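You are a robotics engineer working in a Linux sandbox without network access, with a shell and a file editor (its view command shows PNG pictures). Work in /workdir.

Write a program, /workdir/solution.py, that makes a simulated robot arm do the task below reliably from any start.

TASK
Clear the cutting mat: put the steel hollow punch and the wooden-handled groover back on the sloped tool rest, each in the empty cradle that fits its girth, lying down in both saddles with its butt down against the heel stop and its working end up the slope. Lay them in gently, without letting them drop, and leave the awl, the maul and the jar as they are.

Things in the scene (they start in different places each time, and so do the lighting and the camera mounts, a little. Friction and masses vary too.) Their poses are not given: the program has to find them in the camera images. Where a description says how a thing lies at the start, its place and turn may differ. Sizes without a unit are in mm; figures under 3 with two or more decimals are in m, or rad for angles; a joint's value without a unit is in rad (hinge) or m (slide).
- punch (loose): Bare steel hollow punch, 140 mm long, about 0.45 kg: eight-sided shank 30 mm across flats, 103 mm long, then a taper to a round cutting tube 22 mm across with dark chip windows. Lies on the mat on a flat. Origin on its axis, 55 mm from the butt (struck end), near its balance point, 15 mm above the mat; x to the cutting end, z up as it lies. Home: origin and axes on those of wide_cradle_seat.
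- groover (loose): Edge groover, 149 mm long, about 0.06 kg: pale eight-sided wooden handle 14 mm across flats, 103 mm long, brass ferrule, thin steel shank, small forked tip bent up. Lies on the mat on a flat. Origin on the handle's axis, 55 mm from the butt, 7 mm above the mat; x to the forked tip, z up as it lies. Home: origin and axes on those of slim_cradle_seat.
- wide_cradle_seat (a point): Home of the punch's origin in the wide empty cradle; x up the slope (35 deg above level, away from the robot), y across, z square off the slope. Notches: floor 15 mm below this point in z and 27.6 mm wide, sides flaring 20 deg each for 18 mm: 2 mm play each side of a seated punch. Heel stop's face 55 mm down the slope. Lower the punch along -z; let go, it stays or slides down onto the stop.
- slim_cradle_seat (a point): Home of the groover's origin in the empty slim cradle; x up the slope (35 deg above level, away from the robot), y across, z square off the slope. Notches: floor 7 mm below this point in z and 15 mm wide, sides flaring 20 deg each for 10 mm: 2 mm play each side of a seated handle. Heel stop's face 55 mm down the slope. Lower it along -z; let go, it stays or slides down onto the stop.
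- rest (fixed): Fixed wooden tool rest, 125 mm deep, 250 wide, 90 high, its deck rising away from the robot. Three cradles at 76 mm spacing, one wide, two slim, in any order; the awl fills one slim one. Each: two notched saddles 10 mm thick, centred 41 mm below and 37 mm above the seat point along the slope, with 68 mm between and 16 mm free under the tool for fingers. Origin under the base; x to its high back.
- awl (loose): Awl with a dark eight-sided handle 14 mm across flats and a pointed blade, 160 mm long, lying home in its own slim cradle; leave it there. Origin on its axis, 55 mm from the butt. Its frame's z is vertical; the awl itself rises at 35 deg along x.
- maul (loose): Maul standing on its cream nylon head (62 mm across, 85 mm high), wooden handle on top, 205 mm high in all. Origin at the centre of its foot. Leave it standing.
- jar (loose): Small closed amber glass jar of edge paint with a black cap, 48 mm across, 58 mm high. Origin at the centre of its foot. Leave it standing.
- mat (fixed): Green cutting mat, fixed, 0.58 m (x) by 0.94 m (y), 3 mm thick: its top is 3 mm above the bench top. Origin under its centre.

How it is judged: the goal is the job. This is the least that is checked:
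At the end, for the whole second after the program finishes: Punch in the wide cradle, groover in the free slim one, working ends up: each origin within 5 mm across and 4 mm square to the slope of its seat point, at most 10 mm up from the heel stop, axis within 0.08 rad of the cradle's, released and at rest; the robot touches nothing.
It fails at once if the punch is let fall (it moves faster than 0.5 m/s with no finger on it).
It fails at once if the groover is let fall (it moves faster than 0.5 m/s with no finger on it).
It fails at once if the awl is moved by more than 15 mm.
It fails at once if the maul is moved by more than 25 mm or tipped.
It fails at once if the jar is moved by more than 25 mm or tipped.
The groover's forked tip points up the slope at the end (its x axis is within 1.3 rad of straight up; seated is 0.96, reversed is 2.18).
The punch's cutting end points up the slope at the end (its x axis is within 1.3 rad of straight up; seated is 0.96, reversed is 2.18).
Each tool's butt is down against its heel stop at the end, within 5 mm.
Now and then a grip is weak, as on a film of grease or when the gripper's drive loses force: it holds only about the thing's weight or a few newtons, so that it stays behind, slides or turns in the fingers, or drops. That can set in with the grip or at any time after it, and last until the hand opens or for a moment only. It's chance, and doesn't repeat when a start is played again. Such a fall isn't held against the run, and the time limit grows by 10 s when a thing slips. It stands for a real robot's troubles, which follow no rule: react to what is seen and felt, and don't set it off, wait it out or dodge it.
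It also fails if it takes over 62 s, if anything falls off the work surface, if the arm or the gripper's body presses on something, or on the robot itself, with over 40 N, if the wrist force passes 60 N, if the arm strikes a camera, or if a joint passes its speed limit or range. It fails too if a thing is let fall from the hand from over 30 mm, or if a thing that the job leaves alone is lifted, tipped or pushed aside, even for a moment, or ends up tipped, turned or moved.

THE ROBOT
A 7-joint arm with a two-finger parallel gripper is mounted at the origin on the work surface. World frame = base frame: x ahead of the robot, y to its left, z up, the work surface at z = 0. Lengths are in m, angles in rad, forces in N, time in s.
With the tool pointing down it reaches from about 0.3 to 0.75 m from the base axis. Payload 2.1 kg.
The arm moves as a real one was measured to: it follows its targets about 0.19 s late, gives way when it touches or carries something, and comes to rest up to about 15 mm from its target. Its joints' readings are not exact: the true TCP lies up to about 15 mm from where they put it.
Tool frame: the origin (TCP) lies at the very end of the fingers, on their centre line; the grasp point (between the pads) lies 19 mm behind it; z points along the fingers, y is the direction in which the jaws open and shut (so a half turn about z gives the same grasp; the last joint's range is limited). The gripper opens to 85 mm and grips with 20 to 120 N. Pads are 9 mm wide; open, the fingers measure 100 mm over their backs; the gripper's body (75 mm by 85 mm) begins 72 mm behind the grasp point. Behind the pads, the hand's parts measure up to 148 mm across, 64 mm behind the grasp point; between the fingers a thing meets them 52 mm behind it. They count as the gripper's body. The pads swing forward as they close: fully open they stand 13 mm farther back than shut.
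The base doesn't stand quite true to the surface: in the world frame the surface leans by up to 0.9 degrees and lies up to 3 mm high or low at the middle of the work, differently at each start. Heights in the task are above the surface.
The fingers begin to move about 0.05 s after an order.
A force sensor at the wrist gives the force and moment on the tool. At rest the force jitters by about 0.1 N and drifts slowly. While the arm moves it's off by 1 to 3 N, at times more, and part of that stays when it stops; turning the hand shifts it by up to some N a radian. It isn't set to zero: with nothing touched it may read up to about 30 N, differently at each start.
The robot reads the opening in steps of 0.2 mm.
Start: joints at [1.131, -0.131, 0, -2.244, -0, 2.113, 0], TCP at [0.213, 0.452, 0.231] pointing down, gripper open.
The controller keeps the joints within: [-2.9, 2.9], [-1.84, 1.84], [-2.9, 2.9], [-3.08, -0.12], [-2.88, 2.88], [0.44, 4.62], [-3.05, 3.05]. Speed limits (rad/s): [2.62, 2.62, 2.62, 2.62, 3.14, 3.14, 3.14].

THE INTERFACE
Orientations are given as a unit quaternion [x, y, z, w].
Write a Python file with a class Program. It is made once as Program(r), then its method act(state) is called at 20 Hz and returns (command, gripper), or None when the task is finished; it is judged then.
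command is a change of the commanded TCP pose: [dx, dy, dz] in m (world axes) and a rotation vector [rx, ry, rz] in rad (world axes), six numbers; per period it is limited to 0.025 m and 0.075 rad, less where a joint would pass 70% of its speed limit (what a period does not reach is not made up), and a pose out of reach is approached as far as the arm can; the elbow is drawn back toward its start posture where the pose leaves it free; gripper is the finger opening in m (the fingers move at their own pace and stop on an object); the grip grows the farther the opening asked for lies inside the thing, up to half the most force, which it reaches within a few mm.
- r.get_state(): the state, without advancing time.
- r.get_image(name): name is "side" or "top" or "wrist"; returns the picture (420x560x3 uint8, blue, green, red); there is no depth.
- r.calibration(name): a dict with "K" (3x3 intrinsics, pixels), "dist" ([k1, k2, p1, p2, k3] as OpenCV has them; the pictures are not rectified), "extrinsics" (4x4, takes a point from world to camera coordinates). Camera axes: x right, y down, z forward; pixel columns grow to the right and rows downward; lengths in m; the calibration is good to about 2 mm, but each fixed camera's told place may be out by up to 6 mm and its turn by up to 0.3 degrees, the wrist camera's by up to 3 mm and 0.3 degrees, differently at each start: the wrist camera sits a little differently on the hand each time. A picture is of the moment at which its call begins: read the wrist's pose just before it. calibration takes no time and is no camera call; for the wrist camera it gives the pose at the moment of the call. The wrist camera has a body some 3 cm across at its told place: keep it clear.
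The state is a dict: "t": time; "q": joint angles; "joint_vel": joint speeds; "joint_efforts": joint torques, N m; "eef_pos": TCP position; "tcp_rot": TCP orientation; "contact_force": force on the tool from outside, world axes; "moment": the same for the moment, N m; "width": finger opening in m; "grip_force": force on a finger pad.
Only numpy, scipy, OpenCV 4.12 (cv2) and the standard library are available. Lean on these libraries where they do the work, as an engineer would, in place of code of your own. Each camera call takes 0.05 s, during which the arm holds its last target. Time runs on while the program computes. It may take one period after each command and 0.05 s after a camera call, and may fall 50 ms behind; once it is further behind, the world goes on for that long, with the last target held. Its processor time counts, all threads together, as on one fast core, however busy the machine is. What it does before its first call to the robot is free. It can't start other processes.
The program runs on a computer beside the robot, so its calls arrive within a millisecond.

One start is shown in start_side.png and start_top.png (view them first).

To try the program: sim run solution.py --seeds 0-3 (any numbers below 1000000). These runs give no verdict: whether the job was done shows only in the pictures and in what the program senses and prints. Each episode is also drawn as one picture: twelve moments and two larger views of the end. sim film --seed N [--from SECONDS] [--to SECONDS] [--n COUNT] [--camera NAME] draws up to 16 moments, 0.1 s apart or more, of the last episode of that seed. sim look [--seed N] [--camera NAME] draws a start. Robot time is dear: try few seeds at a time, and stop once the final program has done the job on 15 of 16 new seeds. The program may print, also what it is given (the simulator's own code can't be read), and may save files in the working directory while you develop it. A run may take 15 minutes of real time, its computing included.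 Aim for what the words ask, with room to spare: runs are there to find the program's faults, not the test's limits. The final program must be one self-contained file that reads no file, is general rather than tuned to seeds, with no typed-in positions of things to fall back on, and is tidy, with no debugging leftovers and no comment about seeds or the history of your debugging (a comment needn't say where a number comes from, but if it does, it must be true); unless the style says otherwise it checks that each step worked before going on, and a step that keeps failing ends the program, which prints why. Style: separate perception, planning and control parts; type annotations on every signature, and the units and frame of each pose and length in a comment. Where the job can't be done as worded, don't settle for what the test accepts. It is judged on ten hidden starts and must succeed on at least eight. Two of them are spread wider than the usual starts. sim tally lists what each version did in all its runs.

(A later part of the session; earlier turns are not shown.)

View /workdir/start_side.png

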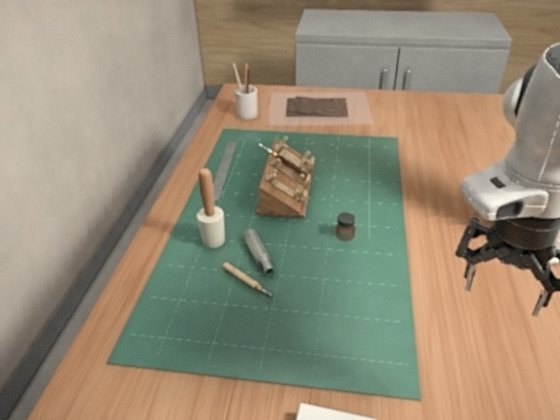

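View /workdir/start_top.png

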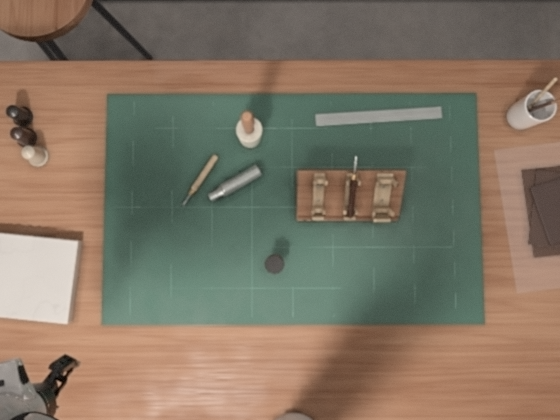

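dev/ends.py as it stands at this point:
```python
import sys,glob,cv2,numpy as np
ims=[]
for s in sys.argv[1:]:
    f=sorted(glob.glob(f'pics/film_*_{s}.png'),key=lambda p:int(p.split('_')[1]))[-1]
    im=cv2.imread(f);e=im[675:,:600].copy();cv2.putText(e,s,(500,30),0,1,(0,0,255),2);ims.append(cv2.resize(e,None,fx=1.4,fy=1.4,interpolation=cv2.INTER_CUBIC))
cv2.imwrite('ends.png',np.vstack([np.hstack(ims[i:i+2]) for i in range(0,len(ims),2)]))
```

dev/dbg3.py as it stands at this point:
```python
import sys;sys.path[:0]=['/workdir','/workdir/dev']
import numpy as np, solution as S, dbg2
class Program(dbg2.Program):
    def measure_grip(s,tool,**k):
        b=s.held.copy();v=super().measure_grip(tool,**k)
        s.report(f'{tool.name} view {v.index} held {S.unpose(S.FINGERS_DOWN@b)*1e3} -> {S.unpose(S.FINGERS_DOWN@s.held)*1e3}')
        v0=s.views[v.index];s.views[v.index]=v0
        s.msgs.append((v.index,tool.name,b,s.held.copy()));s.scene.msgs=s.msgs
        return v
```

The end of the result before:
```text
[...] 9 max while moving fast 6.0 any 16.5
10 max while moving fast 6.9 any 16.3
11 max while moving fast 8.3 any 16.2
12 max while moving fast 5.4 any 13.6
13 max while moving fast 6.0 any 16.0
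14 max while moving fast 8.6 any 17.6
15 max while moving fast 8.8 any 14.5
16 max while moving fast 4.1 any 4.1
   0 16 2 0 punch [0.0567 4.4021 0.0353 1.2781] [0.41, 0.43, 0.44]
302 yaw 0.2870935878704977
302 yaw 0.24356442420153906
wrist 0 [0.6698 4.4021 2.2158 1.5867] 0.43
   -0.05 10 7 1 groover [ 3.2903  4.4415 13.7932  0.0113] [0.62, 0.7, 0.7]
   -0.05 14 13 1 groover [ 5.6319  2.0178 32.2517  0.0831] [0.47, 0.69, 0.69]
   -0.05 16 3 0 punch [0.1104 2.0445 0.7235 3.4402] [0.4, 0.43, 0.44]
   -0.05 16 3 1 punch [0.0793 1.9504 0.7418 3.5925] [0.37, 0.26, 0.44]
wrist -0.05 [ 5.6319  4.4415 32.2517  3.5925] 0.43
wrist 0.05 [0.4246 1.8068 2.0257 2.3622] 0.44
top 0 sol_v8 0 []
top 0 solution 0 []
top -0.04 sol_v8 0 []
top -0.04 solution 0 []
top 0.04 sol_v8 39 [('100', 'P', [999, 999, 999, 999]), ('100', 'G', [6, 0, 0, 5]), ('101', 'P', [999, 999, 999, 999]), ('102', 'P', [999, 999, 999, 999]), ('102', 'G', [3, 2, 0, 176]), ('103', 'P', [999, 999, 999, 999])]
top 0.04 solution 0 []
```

```bash
cd /workdir && sed -i '/view.matches = matches/d' solution.py && cat > dev/dbg5.py <<'EOF'
import sys;sys.path[:0]=['/workdir','/workdir/dev']
import numpy as np, solution as S, dbg2
_t=S.track_tool
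def tt(view,tool,exp,*a):
    m=_t(view,tool,exp,*a);print('   track',tool.name,view.index,round(m.score,2),(S.unpose(S.inv(exp)@m.placed)*1e3).round(1));return m
S.track_tool=tt
class Program(dbg2.Program):
    def dump(s):
        print([(f[0],round(f[3].score,2)) for f in dbg2.FITS]);super().dump()
EOF
sim run dev/dbg5.py --seeds 302; python3 dev/show.py 17; cat dev/margin.py | head -30
```

View /workdir/m.png

```text
seed 302: ran (37.46 s, 1.16 s of it while the program computed)
  peaks (forces smoothed over 0.04 s; joint_speed as a share of its limit): {'wrist_N': 12.4, 'joint_speed': 0.35}
  printed:
       track punch 3 0.52 [ -0.5   0.4   0.  -34.4   0.    0. ]
       track punch 4 0.63 [ 0.  0. -0.  0.  0.  0.]
       track punch 5 0.6 [ 0.  0.  0. -0.  0. -0.]
       track punch 6 0.54 [ 0.2 -1.9  0.  -3.1  0.   0. ]
     18.7 s: the punch is seated, 0.2 mm from the stop and -1.9 mm off centre
       track groover 8 0.78 [ 1.5 -0.1  0.  -3.1  0.  -0. ]
       track groover 9 0.48 [ 0.  0.  0. -0.  0. -0.]
       track groover 10 0.46 [0. 0. 0. 0. 0. 0.]
       track groover 11 0.51 [-0.7 -0.4  0.  -9.4  0.  -0. ]
     36.1 s: the groover is seated, -0.7 mm from the stop and -0.4 mm off centre
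     36.1 s: both tools are in their cradles
    [(0, 0.74), (1, 0.68), (1, 0.44), (1, 0.59), (0, 0.53), (2, 0.41), (2, 0.44), (2, 0.45), (4, 0.61), (5, 0.57), (6, 0.59), (7, 0.72), (7, 0.76), (7, 0.76), (7, 0.59), (9, 0.6), (10, 0.56), (11, 0.6)]
    saved 17
seed 302 drawn, picture: /workdir/pics/film_39_302.png
1 run
import sys;sys.path[:0]=['dev','.']
from toptest import *
sc_=[];fb=S.find_bar
def f(*a): r=fb(*a);sc_.append(r[0]);return r
S.find_bar=f
R=[];fl=[]
for p in sorted(glob.glob('data/tops/*.png')):
    v=load(p);sc_.clear();T=[S.find_on_mat(v,k) for k in (S.PUNCH,S.GROOVER)]
    I=v.image.copy()
    for t in T: a,b=v.project(S.apply(t,np.array([[-.06,0,0],[.095,0,0]]))).astype(int);cv2.line(I,tuple(map(int,a)),tuple(map(int,b)),(90,115,75),16)
    v2=S.View(I,dict(K=v.matrix,dist=v.distortion,extrinsics=S.inv(v.camera)))
    for k in (S.PUNCH,S.GROOVER):
        try: X=S.find_on_mat(v2,k);fl.append((p[-7:-4],k.name,round(sc_[-1],2),X[:2,3].round(2)))
        except S.Setback: pass
    R.append(list(sc_))
R=np.array(R);print('true min',np.sort(R[:,:2],0)[:3].T,'absent max',R[:,2:].max(0));print(fl)
```

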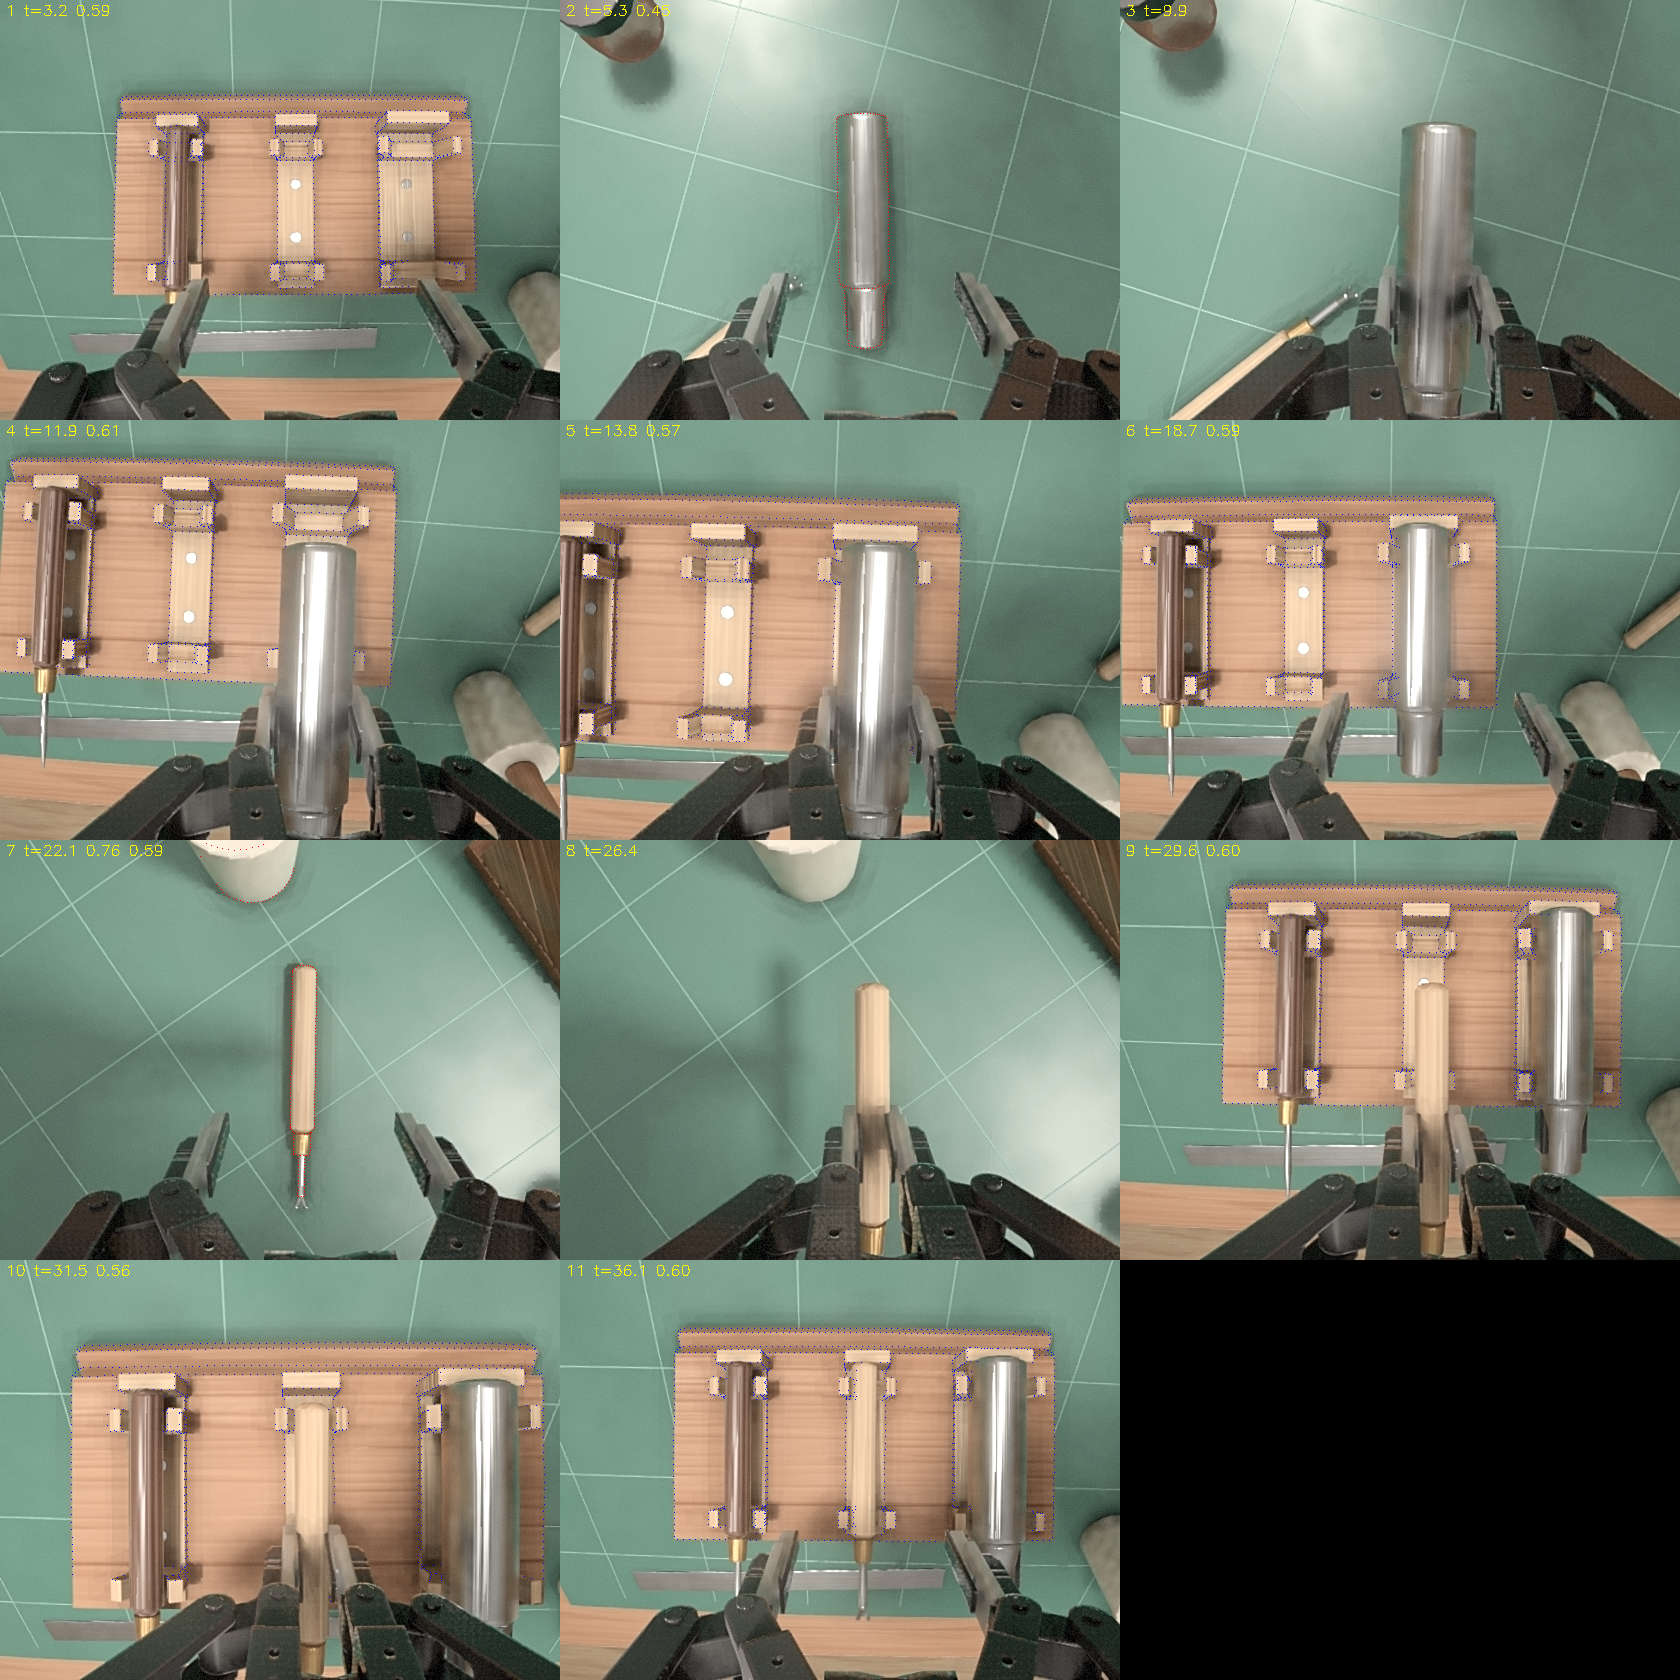

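```bash
cd /workdir && awk 'length>120' solution.py; sim run solution.py --seeds 400-403; python3 dev/ends.py 400 401 402 403
```

View /workdir/ends.png

```text
seed 400: ran (37.78 s, 1.13 s of it while the program computed)
  peaks (forces smoothed over 0.04 s; joint_speed as a share of its limit): {'wrist_N': 17.81, 'joint_speed': 0.53}
  printed:
     20.3 s: the punch is seated, -0.2 mm from the stop and -1.2 mm off centre
     36.4 s: the groover is seated, 0.5 mm from the stop and -1.2 mm off centre
     36.4 s: both tools are in their cradles
seed 401: ran (41.2 s, 1.4 s of it while the program computed)
  peaks (forces smoothed over 0.04 s; joint_speed as a share of its limit): {'wrist_N': 12.47, 'joint_speed': 0.36}
  printed:
     22.5 s: the punch is seated, -0.5 mm from the stop and -1.4 mm off centre
     39.9 s: the groover is seated, 0.7 mm from the stop and -2.0 mm off centre
     39.9 s: both tools are in their cradles
seed 402: ran (38.53 s, 1.18 s of it while the program computed)
  peaks (forces smoothed over 0.04 s; joint_speed as a share of its limit): {'wrist_N': 13.05, 'joint_speed': 0.5}
  printed:
     22.4 s: the punch is seated, -0.7 mm from the stop and -2.0 mm off centre
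     37.2 s: the groover is seated, -0.5 mm from the stop and -2.0 mm off centre
     37.2 s: both tools are in their cradles
seed 403: ran (36.53 s, 1.18 s of it while the program computed)
  peaks (forces smoothed over 0.04 s; joint_speed as a share of its limit): {'wrist_N': 12.03, 'joint_speed': 0.54}
  printed:
     20.2 s: the punch is seated, -0.5 mm from the stop and -1.0 mm off centre
     35.2 s: the groover is seated, -1.0 mm from the stop and -2.8 mm off centre
     35.2 s: both tools are in their cradles
seed 400 drawn, picture: /workdir/pics/film_43_400.png
seed 401 drawn, picture: /workdir/pics/film_43_401.png
seed 402 drawn, picture: /workdir/pics/film_43_402.png
seed 403 drawn, picture: /workdir/pics/film_43_403.png
4 run
```

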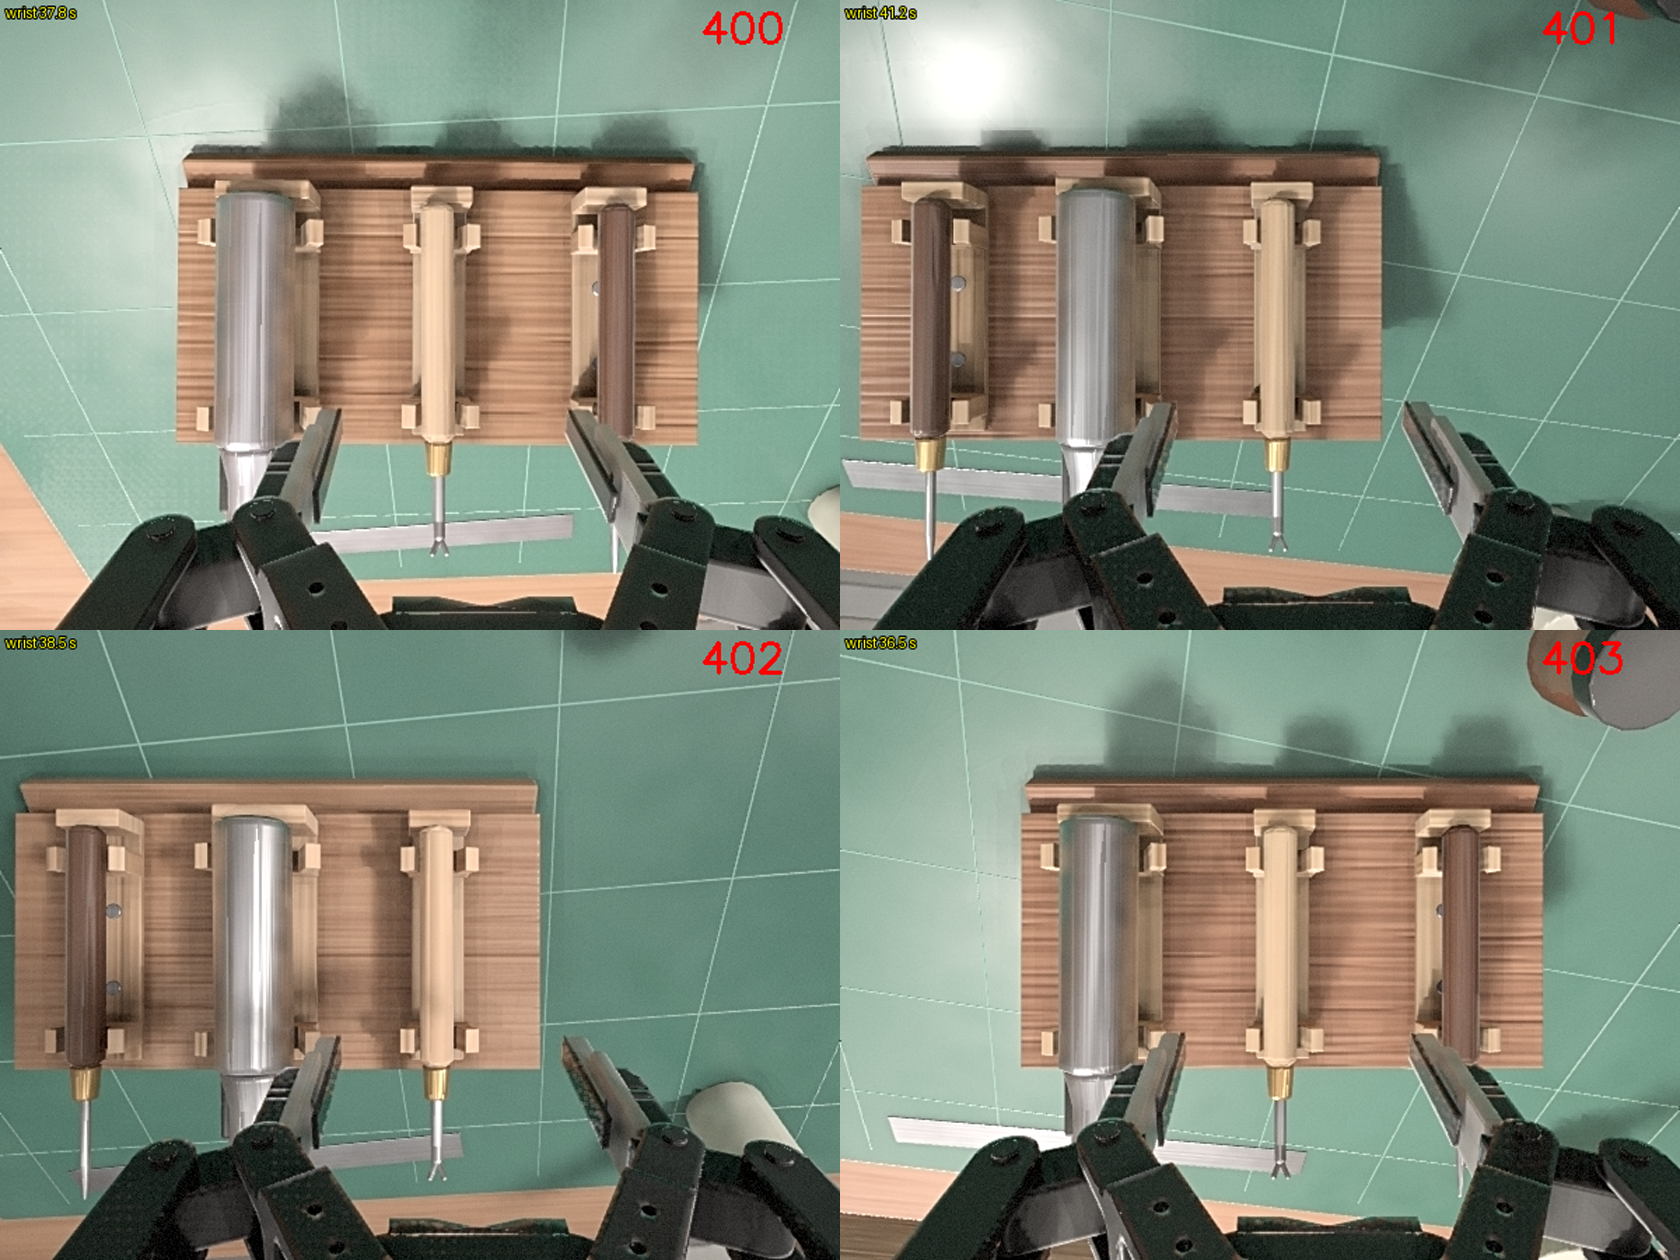

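```bash
cd /workdir && sim run solution.py --seeds 404-407; python3 dev/ends.py 404 405 406 407
```

View /workdir/ends.png

```text
seed 404: ran (38.18 s, 1.32 s of it while the program computed)
  peaks (forces smoothed over 0.04 s; joint_speed as a share of its limit): {'wrist_N': 12.6, 'joint_speed': 0.54}
  printed:
     18.7 s: the punch is seated, 0.2 mm from the stop and -2.6 mm off centre
     36.8 s: the groover is seated, -0.5 mm from the stop and -2.5 mm off centre
     36.8 s: both tools are in their cradles
seed 405: ran (38.46 s, 1.11 s of it while the program computed)
  peaks (forces smoothed over 0.04 s; joint_speed as a share of its limit): {'wrist_N': 12.94, 'joint_speed': 0.54}
  printed:
     21.4 s: the punch is seated, 0.5 mm from the stop and -2.6 mm off centre
     37.1 s: the groover is seated, -0.5 mm from the stop and -2.0 mm off centre
     37.1 s: both tools are in their cradles
seed 406: ran (37.0 s, 1.1 s of it while the program computed)
  peaks (forces smoothed over 0.04 s; joint_speed as a share of its limit): {'wrist_N': 11.92, 'joint_speed': 0.56}
  printed:
     21.2 s: the punch is seated, -0.2 mm from the stop and -2.2 mm off centre
     35.6 s: the groover is seated, 0.7 mm from the stop and -1.9 mm off centre
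     35.6 s: both tools are in their cradles
seed 407: ran (37.52 s, 1.12 s of it while the program computed)
  peaks (forces smoothed over 0.04 s; joint_speed as a share of its limit): {'wrist_N': 13.15, 'joint_speed': 0.52}
  printed:
     20.3 s: the punch is seated, -0.5 mm from the stop and -2.1 mm off centre
     36.2 s: the groover is seated, 0.3 mm from the stop and -2.0 mm off centre
     36.2 s: both tools are in their cradles
seed 404 drawn, picture: /workdir/pics/film_47_404.png
seed 405 drawn, picture: /workdir/pics/film_47_405.png
seed 406 drawn, picture: /workdir/pics/film_47_406.png
seed 407 drawn, picture: /workdir/pics/film_47_407.png
4 run
```

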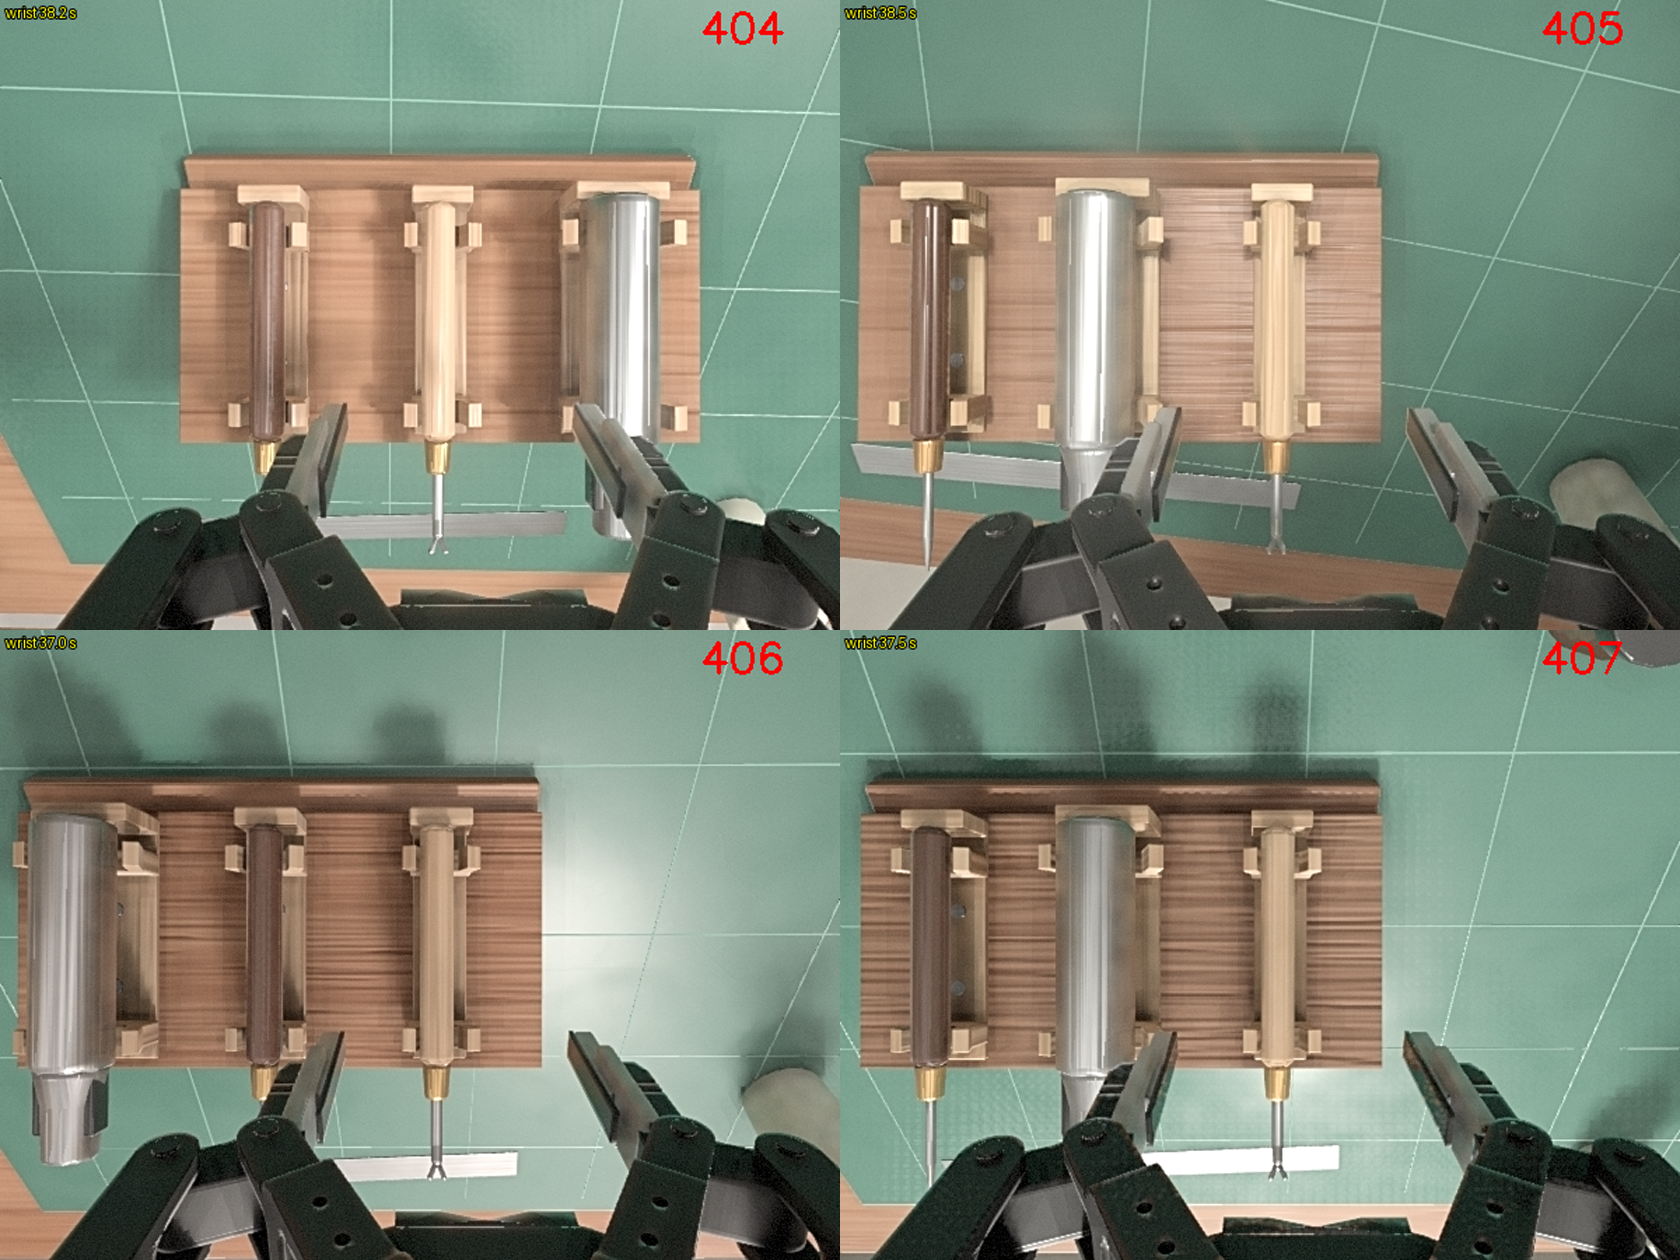

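```bash
cd /workdir && sim run solution.py --seeds 408-411; python3 dev/ends.py 408 409 410 411
```

View /workdir/ends.png

```text
seed 408: ran (40.06 s, 1.31 s of it while the program computed)
  peaks (forces smoothed over 0.04 s; joint_speed as a share of its limit): {'wrist_N': 11.76, 'joint_speed': 0.7}
  printed:
     21.1 s: the punch is seated, -0.2 mm from the stop and 0.1 mm off centre
     38.7 s: the groover is seated, -0.5 mm from the stop and -2.8 mm off centre
     38.7 s: both tools are in their cradles
seed 409: ran (37.64 s, 1.09 s of it while the program computed)
  peaks (forces smoothed over 0.04 s; joint_speed as a share of its limit): {'wrist_N': 13.96, 'joint_speed': 0.53}
  printed:
     19.7 s: the punch is seated, -0.7 mm from the stop and -2.5 mm off centre
     36.3 s: the groover is seated, -0.5 mm from the stop and -2.8 mm off centre
     36.3 s: both tools are in their cradles
seed 410: ran (37.38 s, 1.12 s of it while the program computed)
  peaks (forces smoothed over 0.04 s; joint_speed as a share of its limit): {'wrist_N': 10.82, 'joint_speed': 0.54}
  printed:
     20.0 s: the punch is seated, -0.5 mm from the stop and -2.3 mm off centre
     36.0 s: the groover is seated, -0.7 mm from the stop and -2.4 mm off centre
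     36.0 s: both tools are in their cradles
seed 411: ran (44.69 s, 1.29 s of it while the program computed)
  peaks (forces smoothed over 0.04 s; joint_speed as a share of its limit): {'wrist_N': 13.65, 'joint_speed': 0.55}
  printed:
     10.0 s: the punch slipped out of the fingers
     26.2 s: the punch is seated, -0.8 mm from the stop and -2.0 mm off centre
     43.3 s: the groover is seated, -0.7 mm from the stop and -2.8 mm off centre
     43.3 s: both tools are in their cradles
seed 408 drawn, picture: /workdir/pics/film_51_408.png
seed 409 drawn, picture: /workdir/pics/film_51_409.png
seed 410 drawn, picture: /workdir/pics/film_51_410.png
seed 411 drawn, picture: /workdir/pics/film_51_411.png
4 run
```

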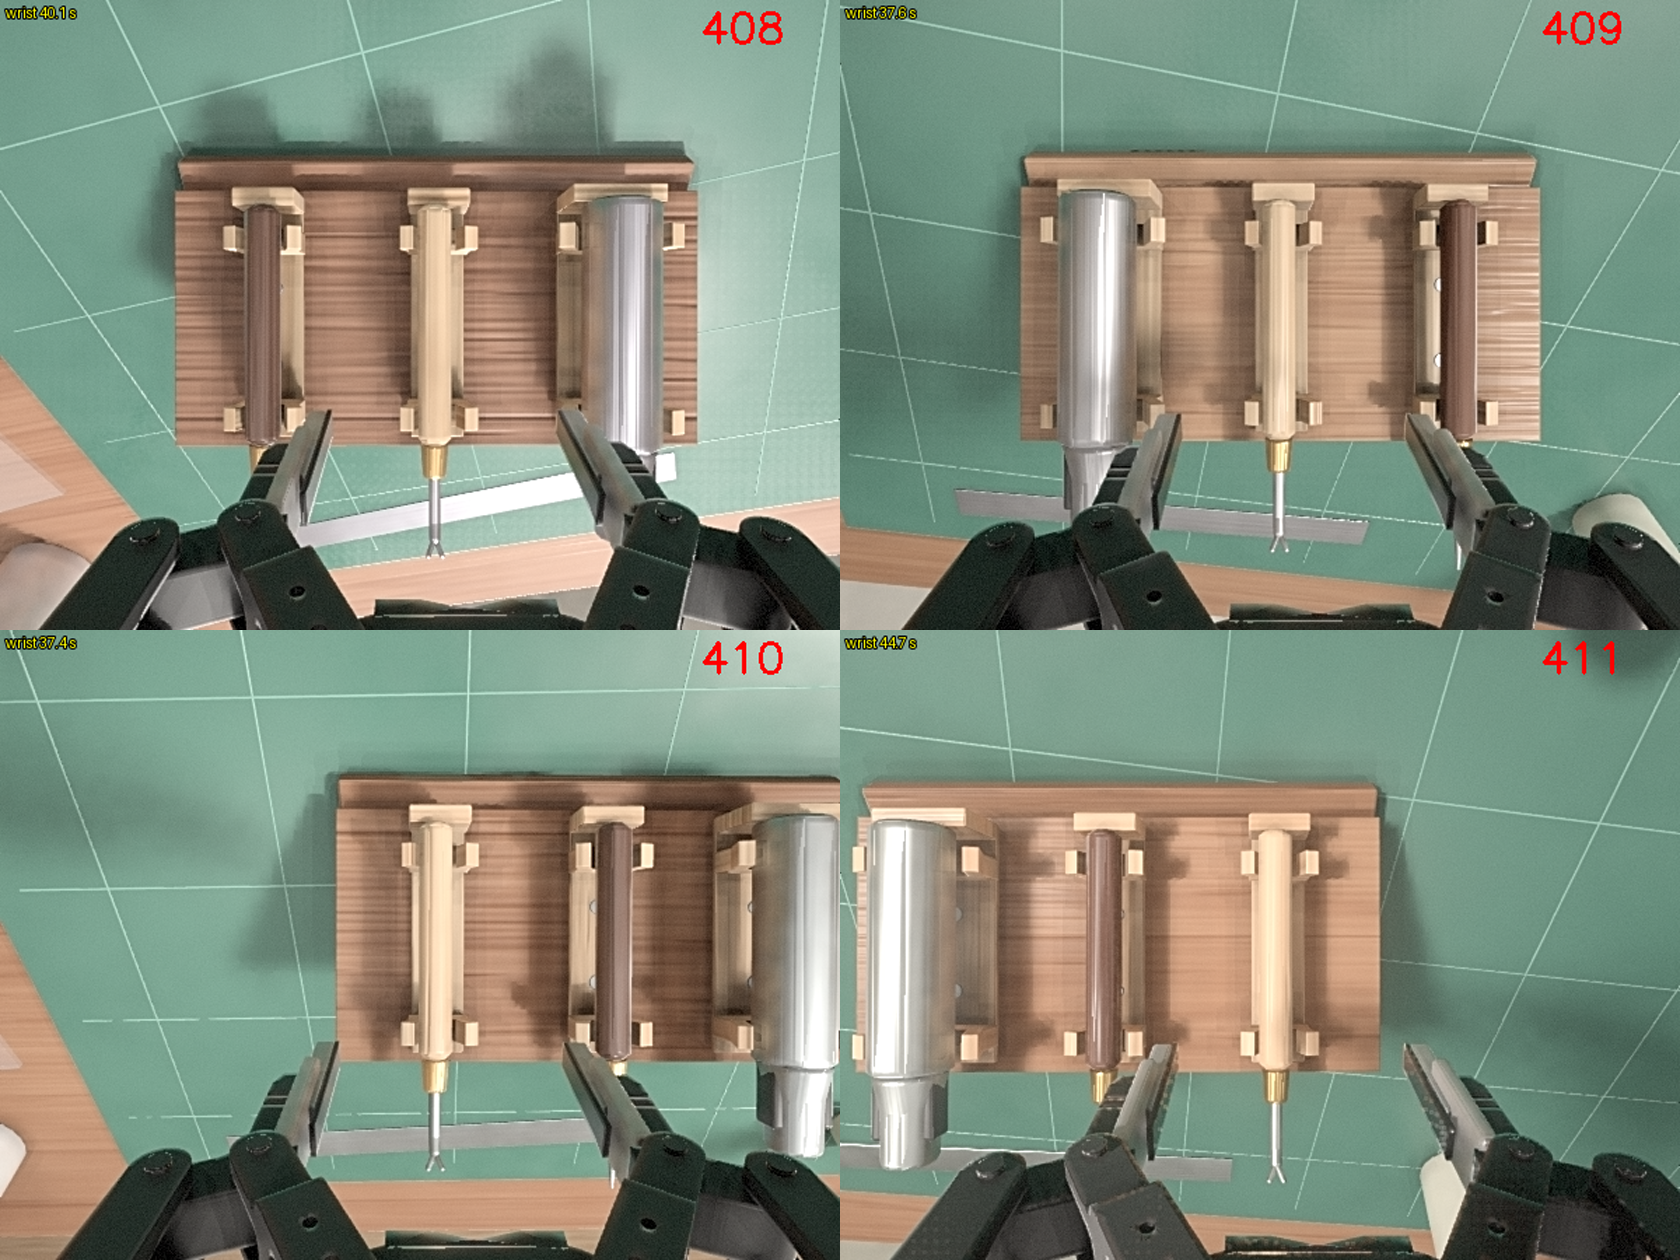

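```bash
cd /workdir && sim run solution.py --seeds 412-415; python3 dev/ends.py 412 413 414 415; sim tally
```

View /workdir/ends.png

```text
seed 412: ran (40.91 s, 1.41 s of it while the program computed)
  peaks (forces smoothed over 0.04 s; joint_speed as a share of its limit): {'wrist_N': 11.93, 'joint_speed': 0.36}
  printed:
     24.1 s: the punch is seated, 0.5 mm from the stop and -2.4 mm off centre
     39.6 s: the groover is seated, -0.3 mm from the stop and 0.2 mm off centre
     39.6 s: both tools are in their cradles
seed 413: ran (39.42 s, 1.12 s of it while the program computed)
  peaks (forces smoothed over 0.04 s; joint_speed as a share of its limit): {'wrist_N': 12.63, 'joint_speed': 0.37}
  printed:
     23.1 s: the punch is seated, -0.2 mm from the stop and -2.1 mm off centre
     38.1 s: the groover is seated, -0.7 mm from the stop and -1.7 mm off centre
     38.1 s: both tools are in their cradles
seed 414: ran (41.72 s, 1.92 s of it while the program computed)
  peaks (forces smoothed over 0.04 s; joint_speed as a share of its limit): {'wrist_N': 17.04, 'joint_speed': 0.53}
  printed:
     21.9 s: the punch is seated, -0.5 mm from the stop and 0.6 mm off centre
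     40.4 s: the groover is seated, 0.5 mm from the stop and -1.9 mm off centre
     40.4 s: both tools are in their cradles
seed 415: ran (39.36 s, 1.11 s of it while the program computed)
  peaks (forces smoothed over 0.04 s; joint_speed as a share of its limit): {'wrist_N': 12.04, 'joint_speed': 0.53}
  printed:
     20.4 s: the punch is seated, 0.7 mm from the stop and -2.4 mm off centre
     38.0 s: the groover is seated, -0.7 mm from the stop and -2.5 mm off centre
     38.0 s: both tools are in their cradles
seed 412 drawn, picture: /workdir/pics/film_55_412.png
seed 413 drawn, picture: /workdir/pics/film_55_413.png
seed 414 drawn, picture: /workdir/pics/film_55_414.png
seed 415 drawn, picture: /workdir/pics/film_55_415.png
4 run
version 1, dev/probe0.py: 1 runs, on seeds 0; peak wrist force 0 N, highest fall 0 mm, largest shift of a thing to be left alone 0 mm
version 2, dev/probe1.py: 1 runs, on seeds 0; peak wrist force 2 N, highest fall 0 mm, largest shift of a thing to be left alone 0 mm
version 3, dev/dbg.py: 10 runs, on seeds 0-4,110,133,138; peak wrist force 18 N, highest fall 7 mm, largest shift of a thing to be left alone 6 mm
version 4, dev/dbg2.py: 4 runs, on seeds 110,138-139,152; peak wrist force 13 N, highest fall 0 mm, largest shift of a thing to be left alone 0 mm
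version 5, dev/faultA.py: 1 runs, on seeds 5; peak wrist force 12 N, highest fall 0 mm, largest shift of a thing to be left alone 0 mm
version 6, dev/faultB.py: 1 runs, on seeds 6; peak wrist force 16 N, highest fall 1 mm, largest shift of a thing to be left alone 0 mm
version 7, solution.py: 12 runs, on seeds 200-211; peak wrist force 18 N, highest fall 0 mm, largest shift of a thing to be left alone 0 mm
version 8, dev/dbg3.py: 2 runs, on seeds 211,302; peak wrist force 60 N, highest fall 0 mm, largest shift of a thing to be left alone 0 mm
version 9, solution.py: 5 runs, on seeds 211,300-303; peak wrist force 56 N, highest fall 0 mm, largest shift of a thing to be left alone 0 mm
version 10, dev/dbg4.py: 1 runs, on seeds 302; peak wrist force 2 N, highest fall 0 mm, largest shift of a thing to be left alone 0 mm
version 11, dev/dbg5.py: 1 runs, on seeds 302; peak wrist force 12 N, highest fall 0 mm, largest shift of a thing to be left alone 0 mm
version 12, solution.py as it stands: 16 runs, on seeds 400-415; peak wrist force 18 N, highest fall 0 mm, largest shift of a thing to be left alone 0 mm
```

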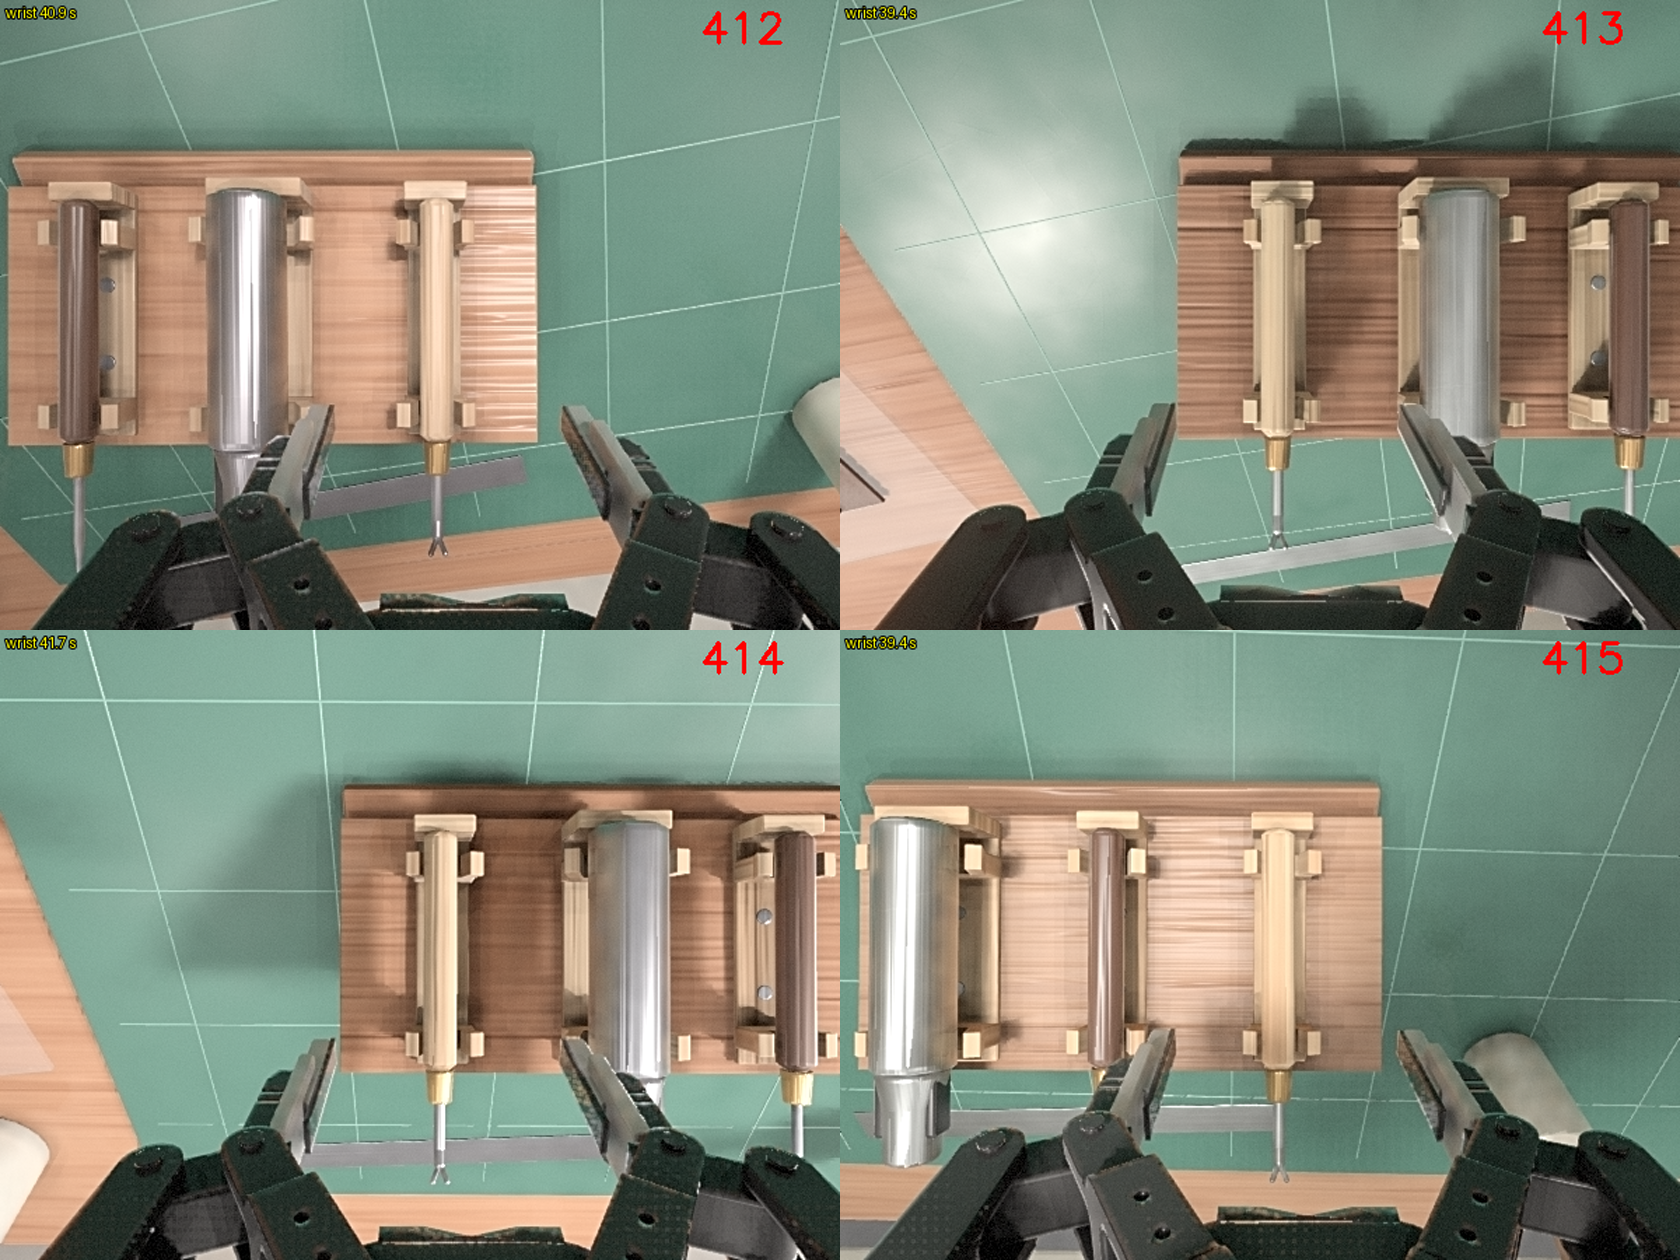

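```bash
cd /workdir && python3 - <<'EOF'
import ast,re
src=open('solution.py').read();t=ast.parse(src)
print('unannotated',[n.name for n in ast.walk(t) if isinstance(n,ast.FunctionDef) and (n.returns is None or any(a.annotation is None and a.arg!='self' for a in n.args.args))])
print('leftovers',re.findall(r'(?i).*(?:seed|debug|todo|open\(|pickle|imwrite|view\.matches).*',src),'prints',src.count('print('))
EOF
sim tally | tail -1
```

```text
unannotated []
leftovers [] prints 1
version 12, solution.py as it stands: 16 runs, on seeds 400-415; peak wrist force 18 N, highest fall 0 mm, largest shift of a thing to be left alone 0 mm
```

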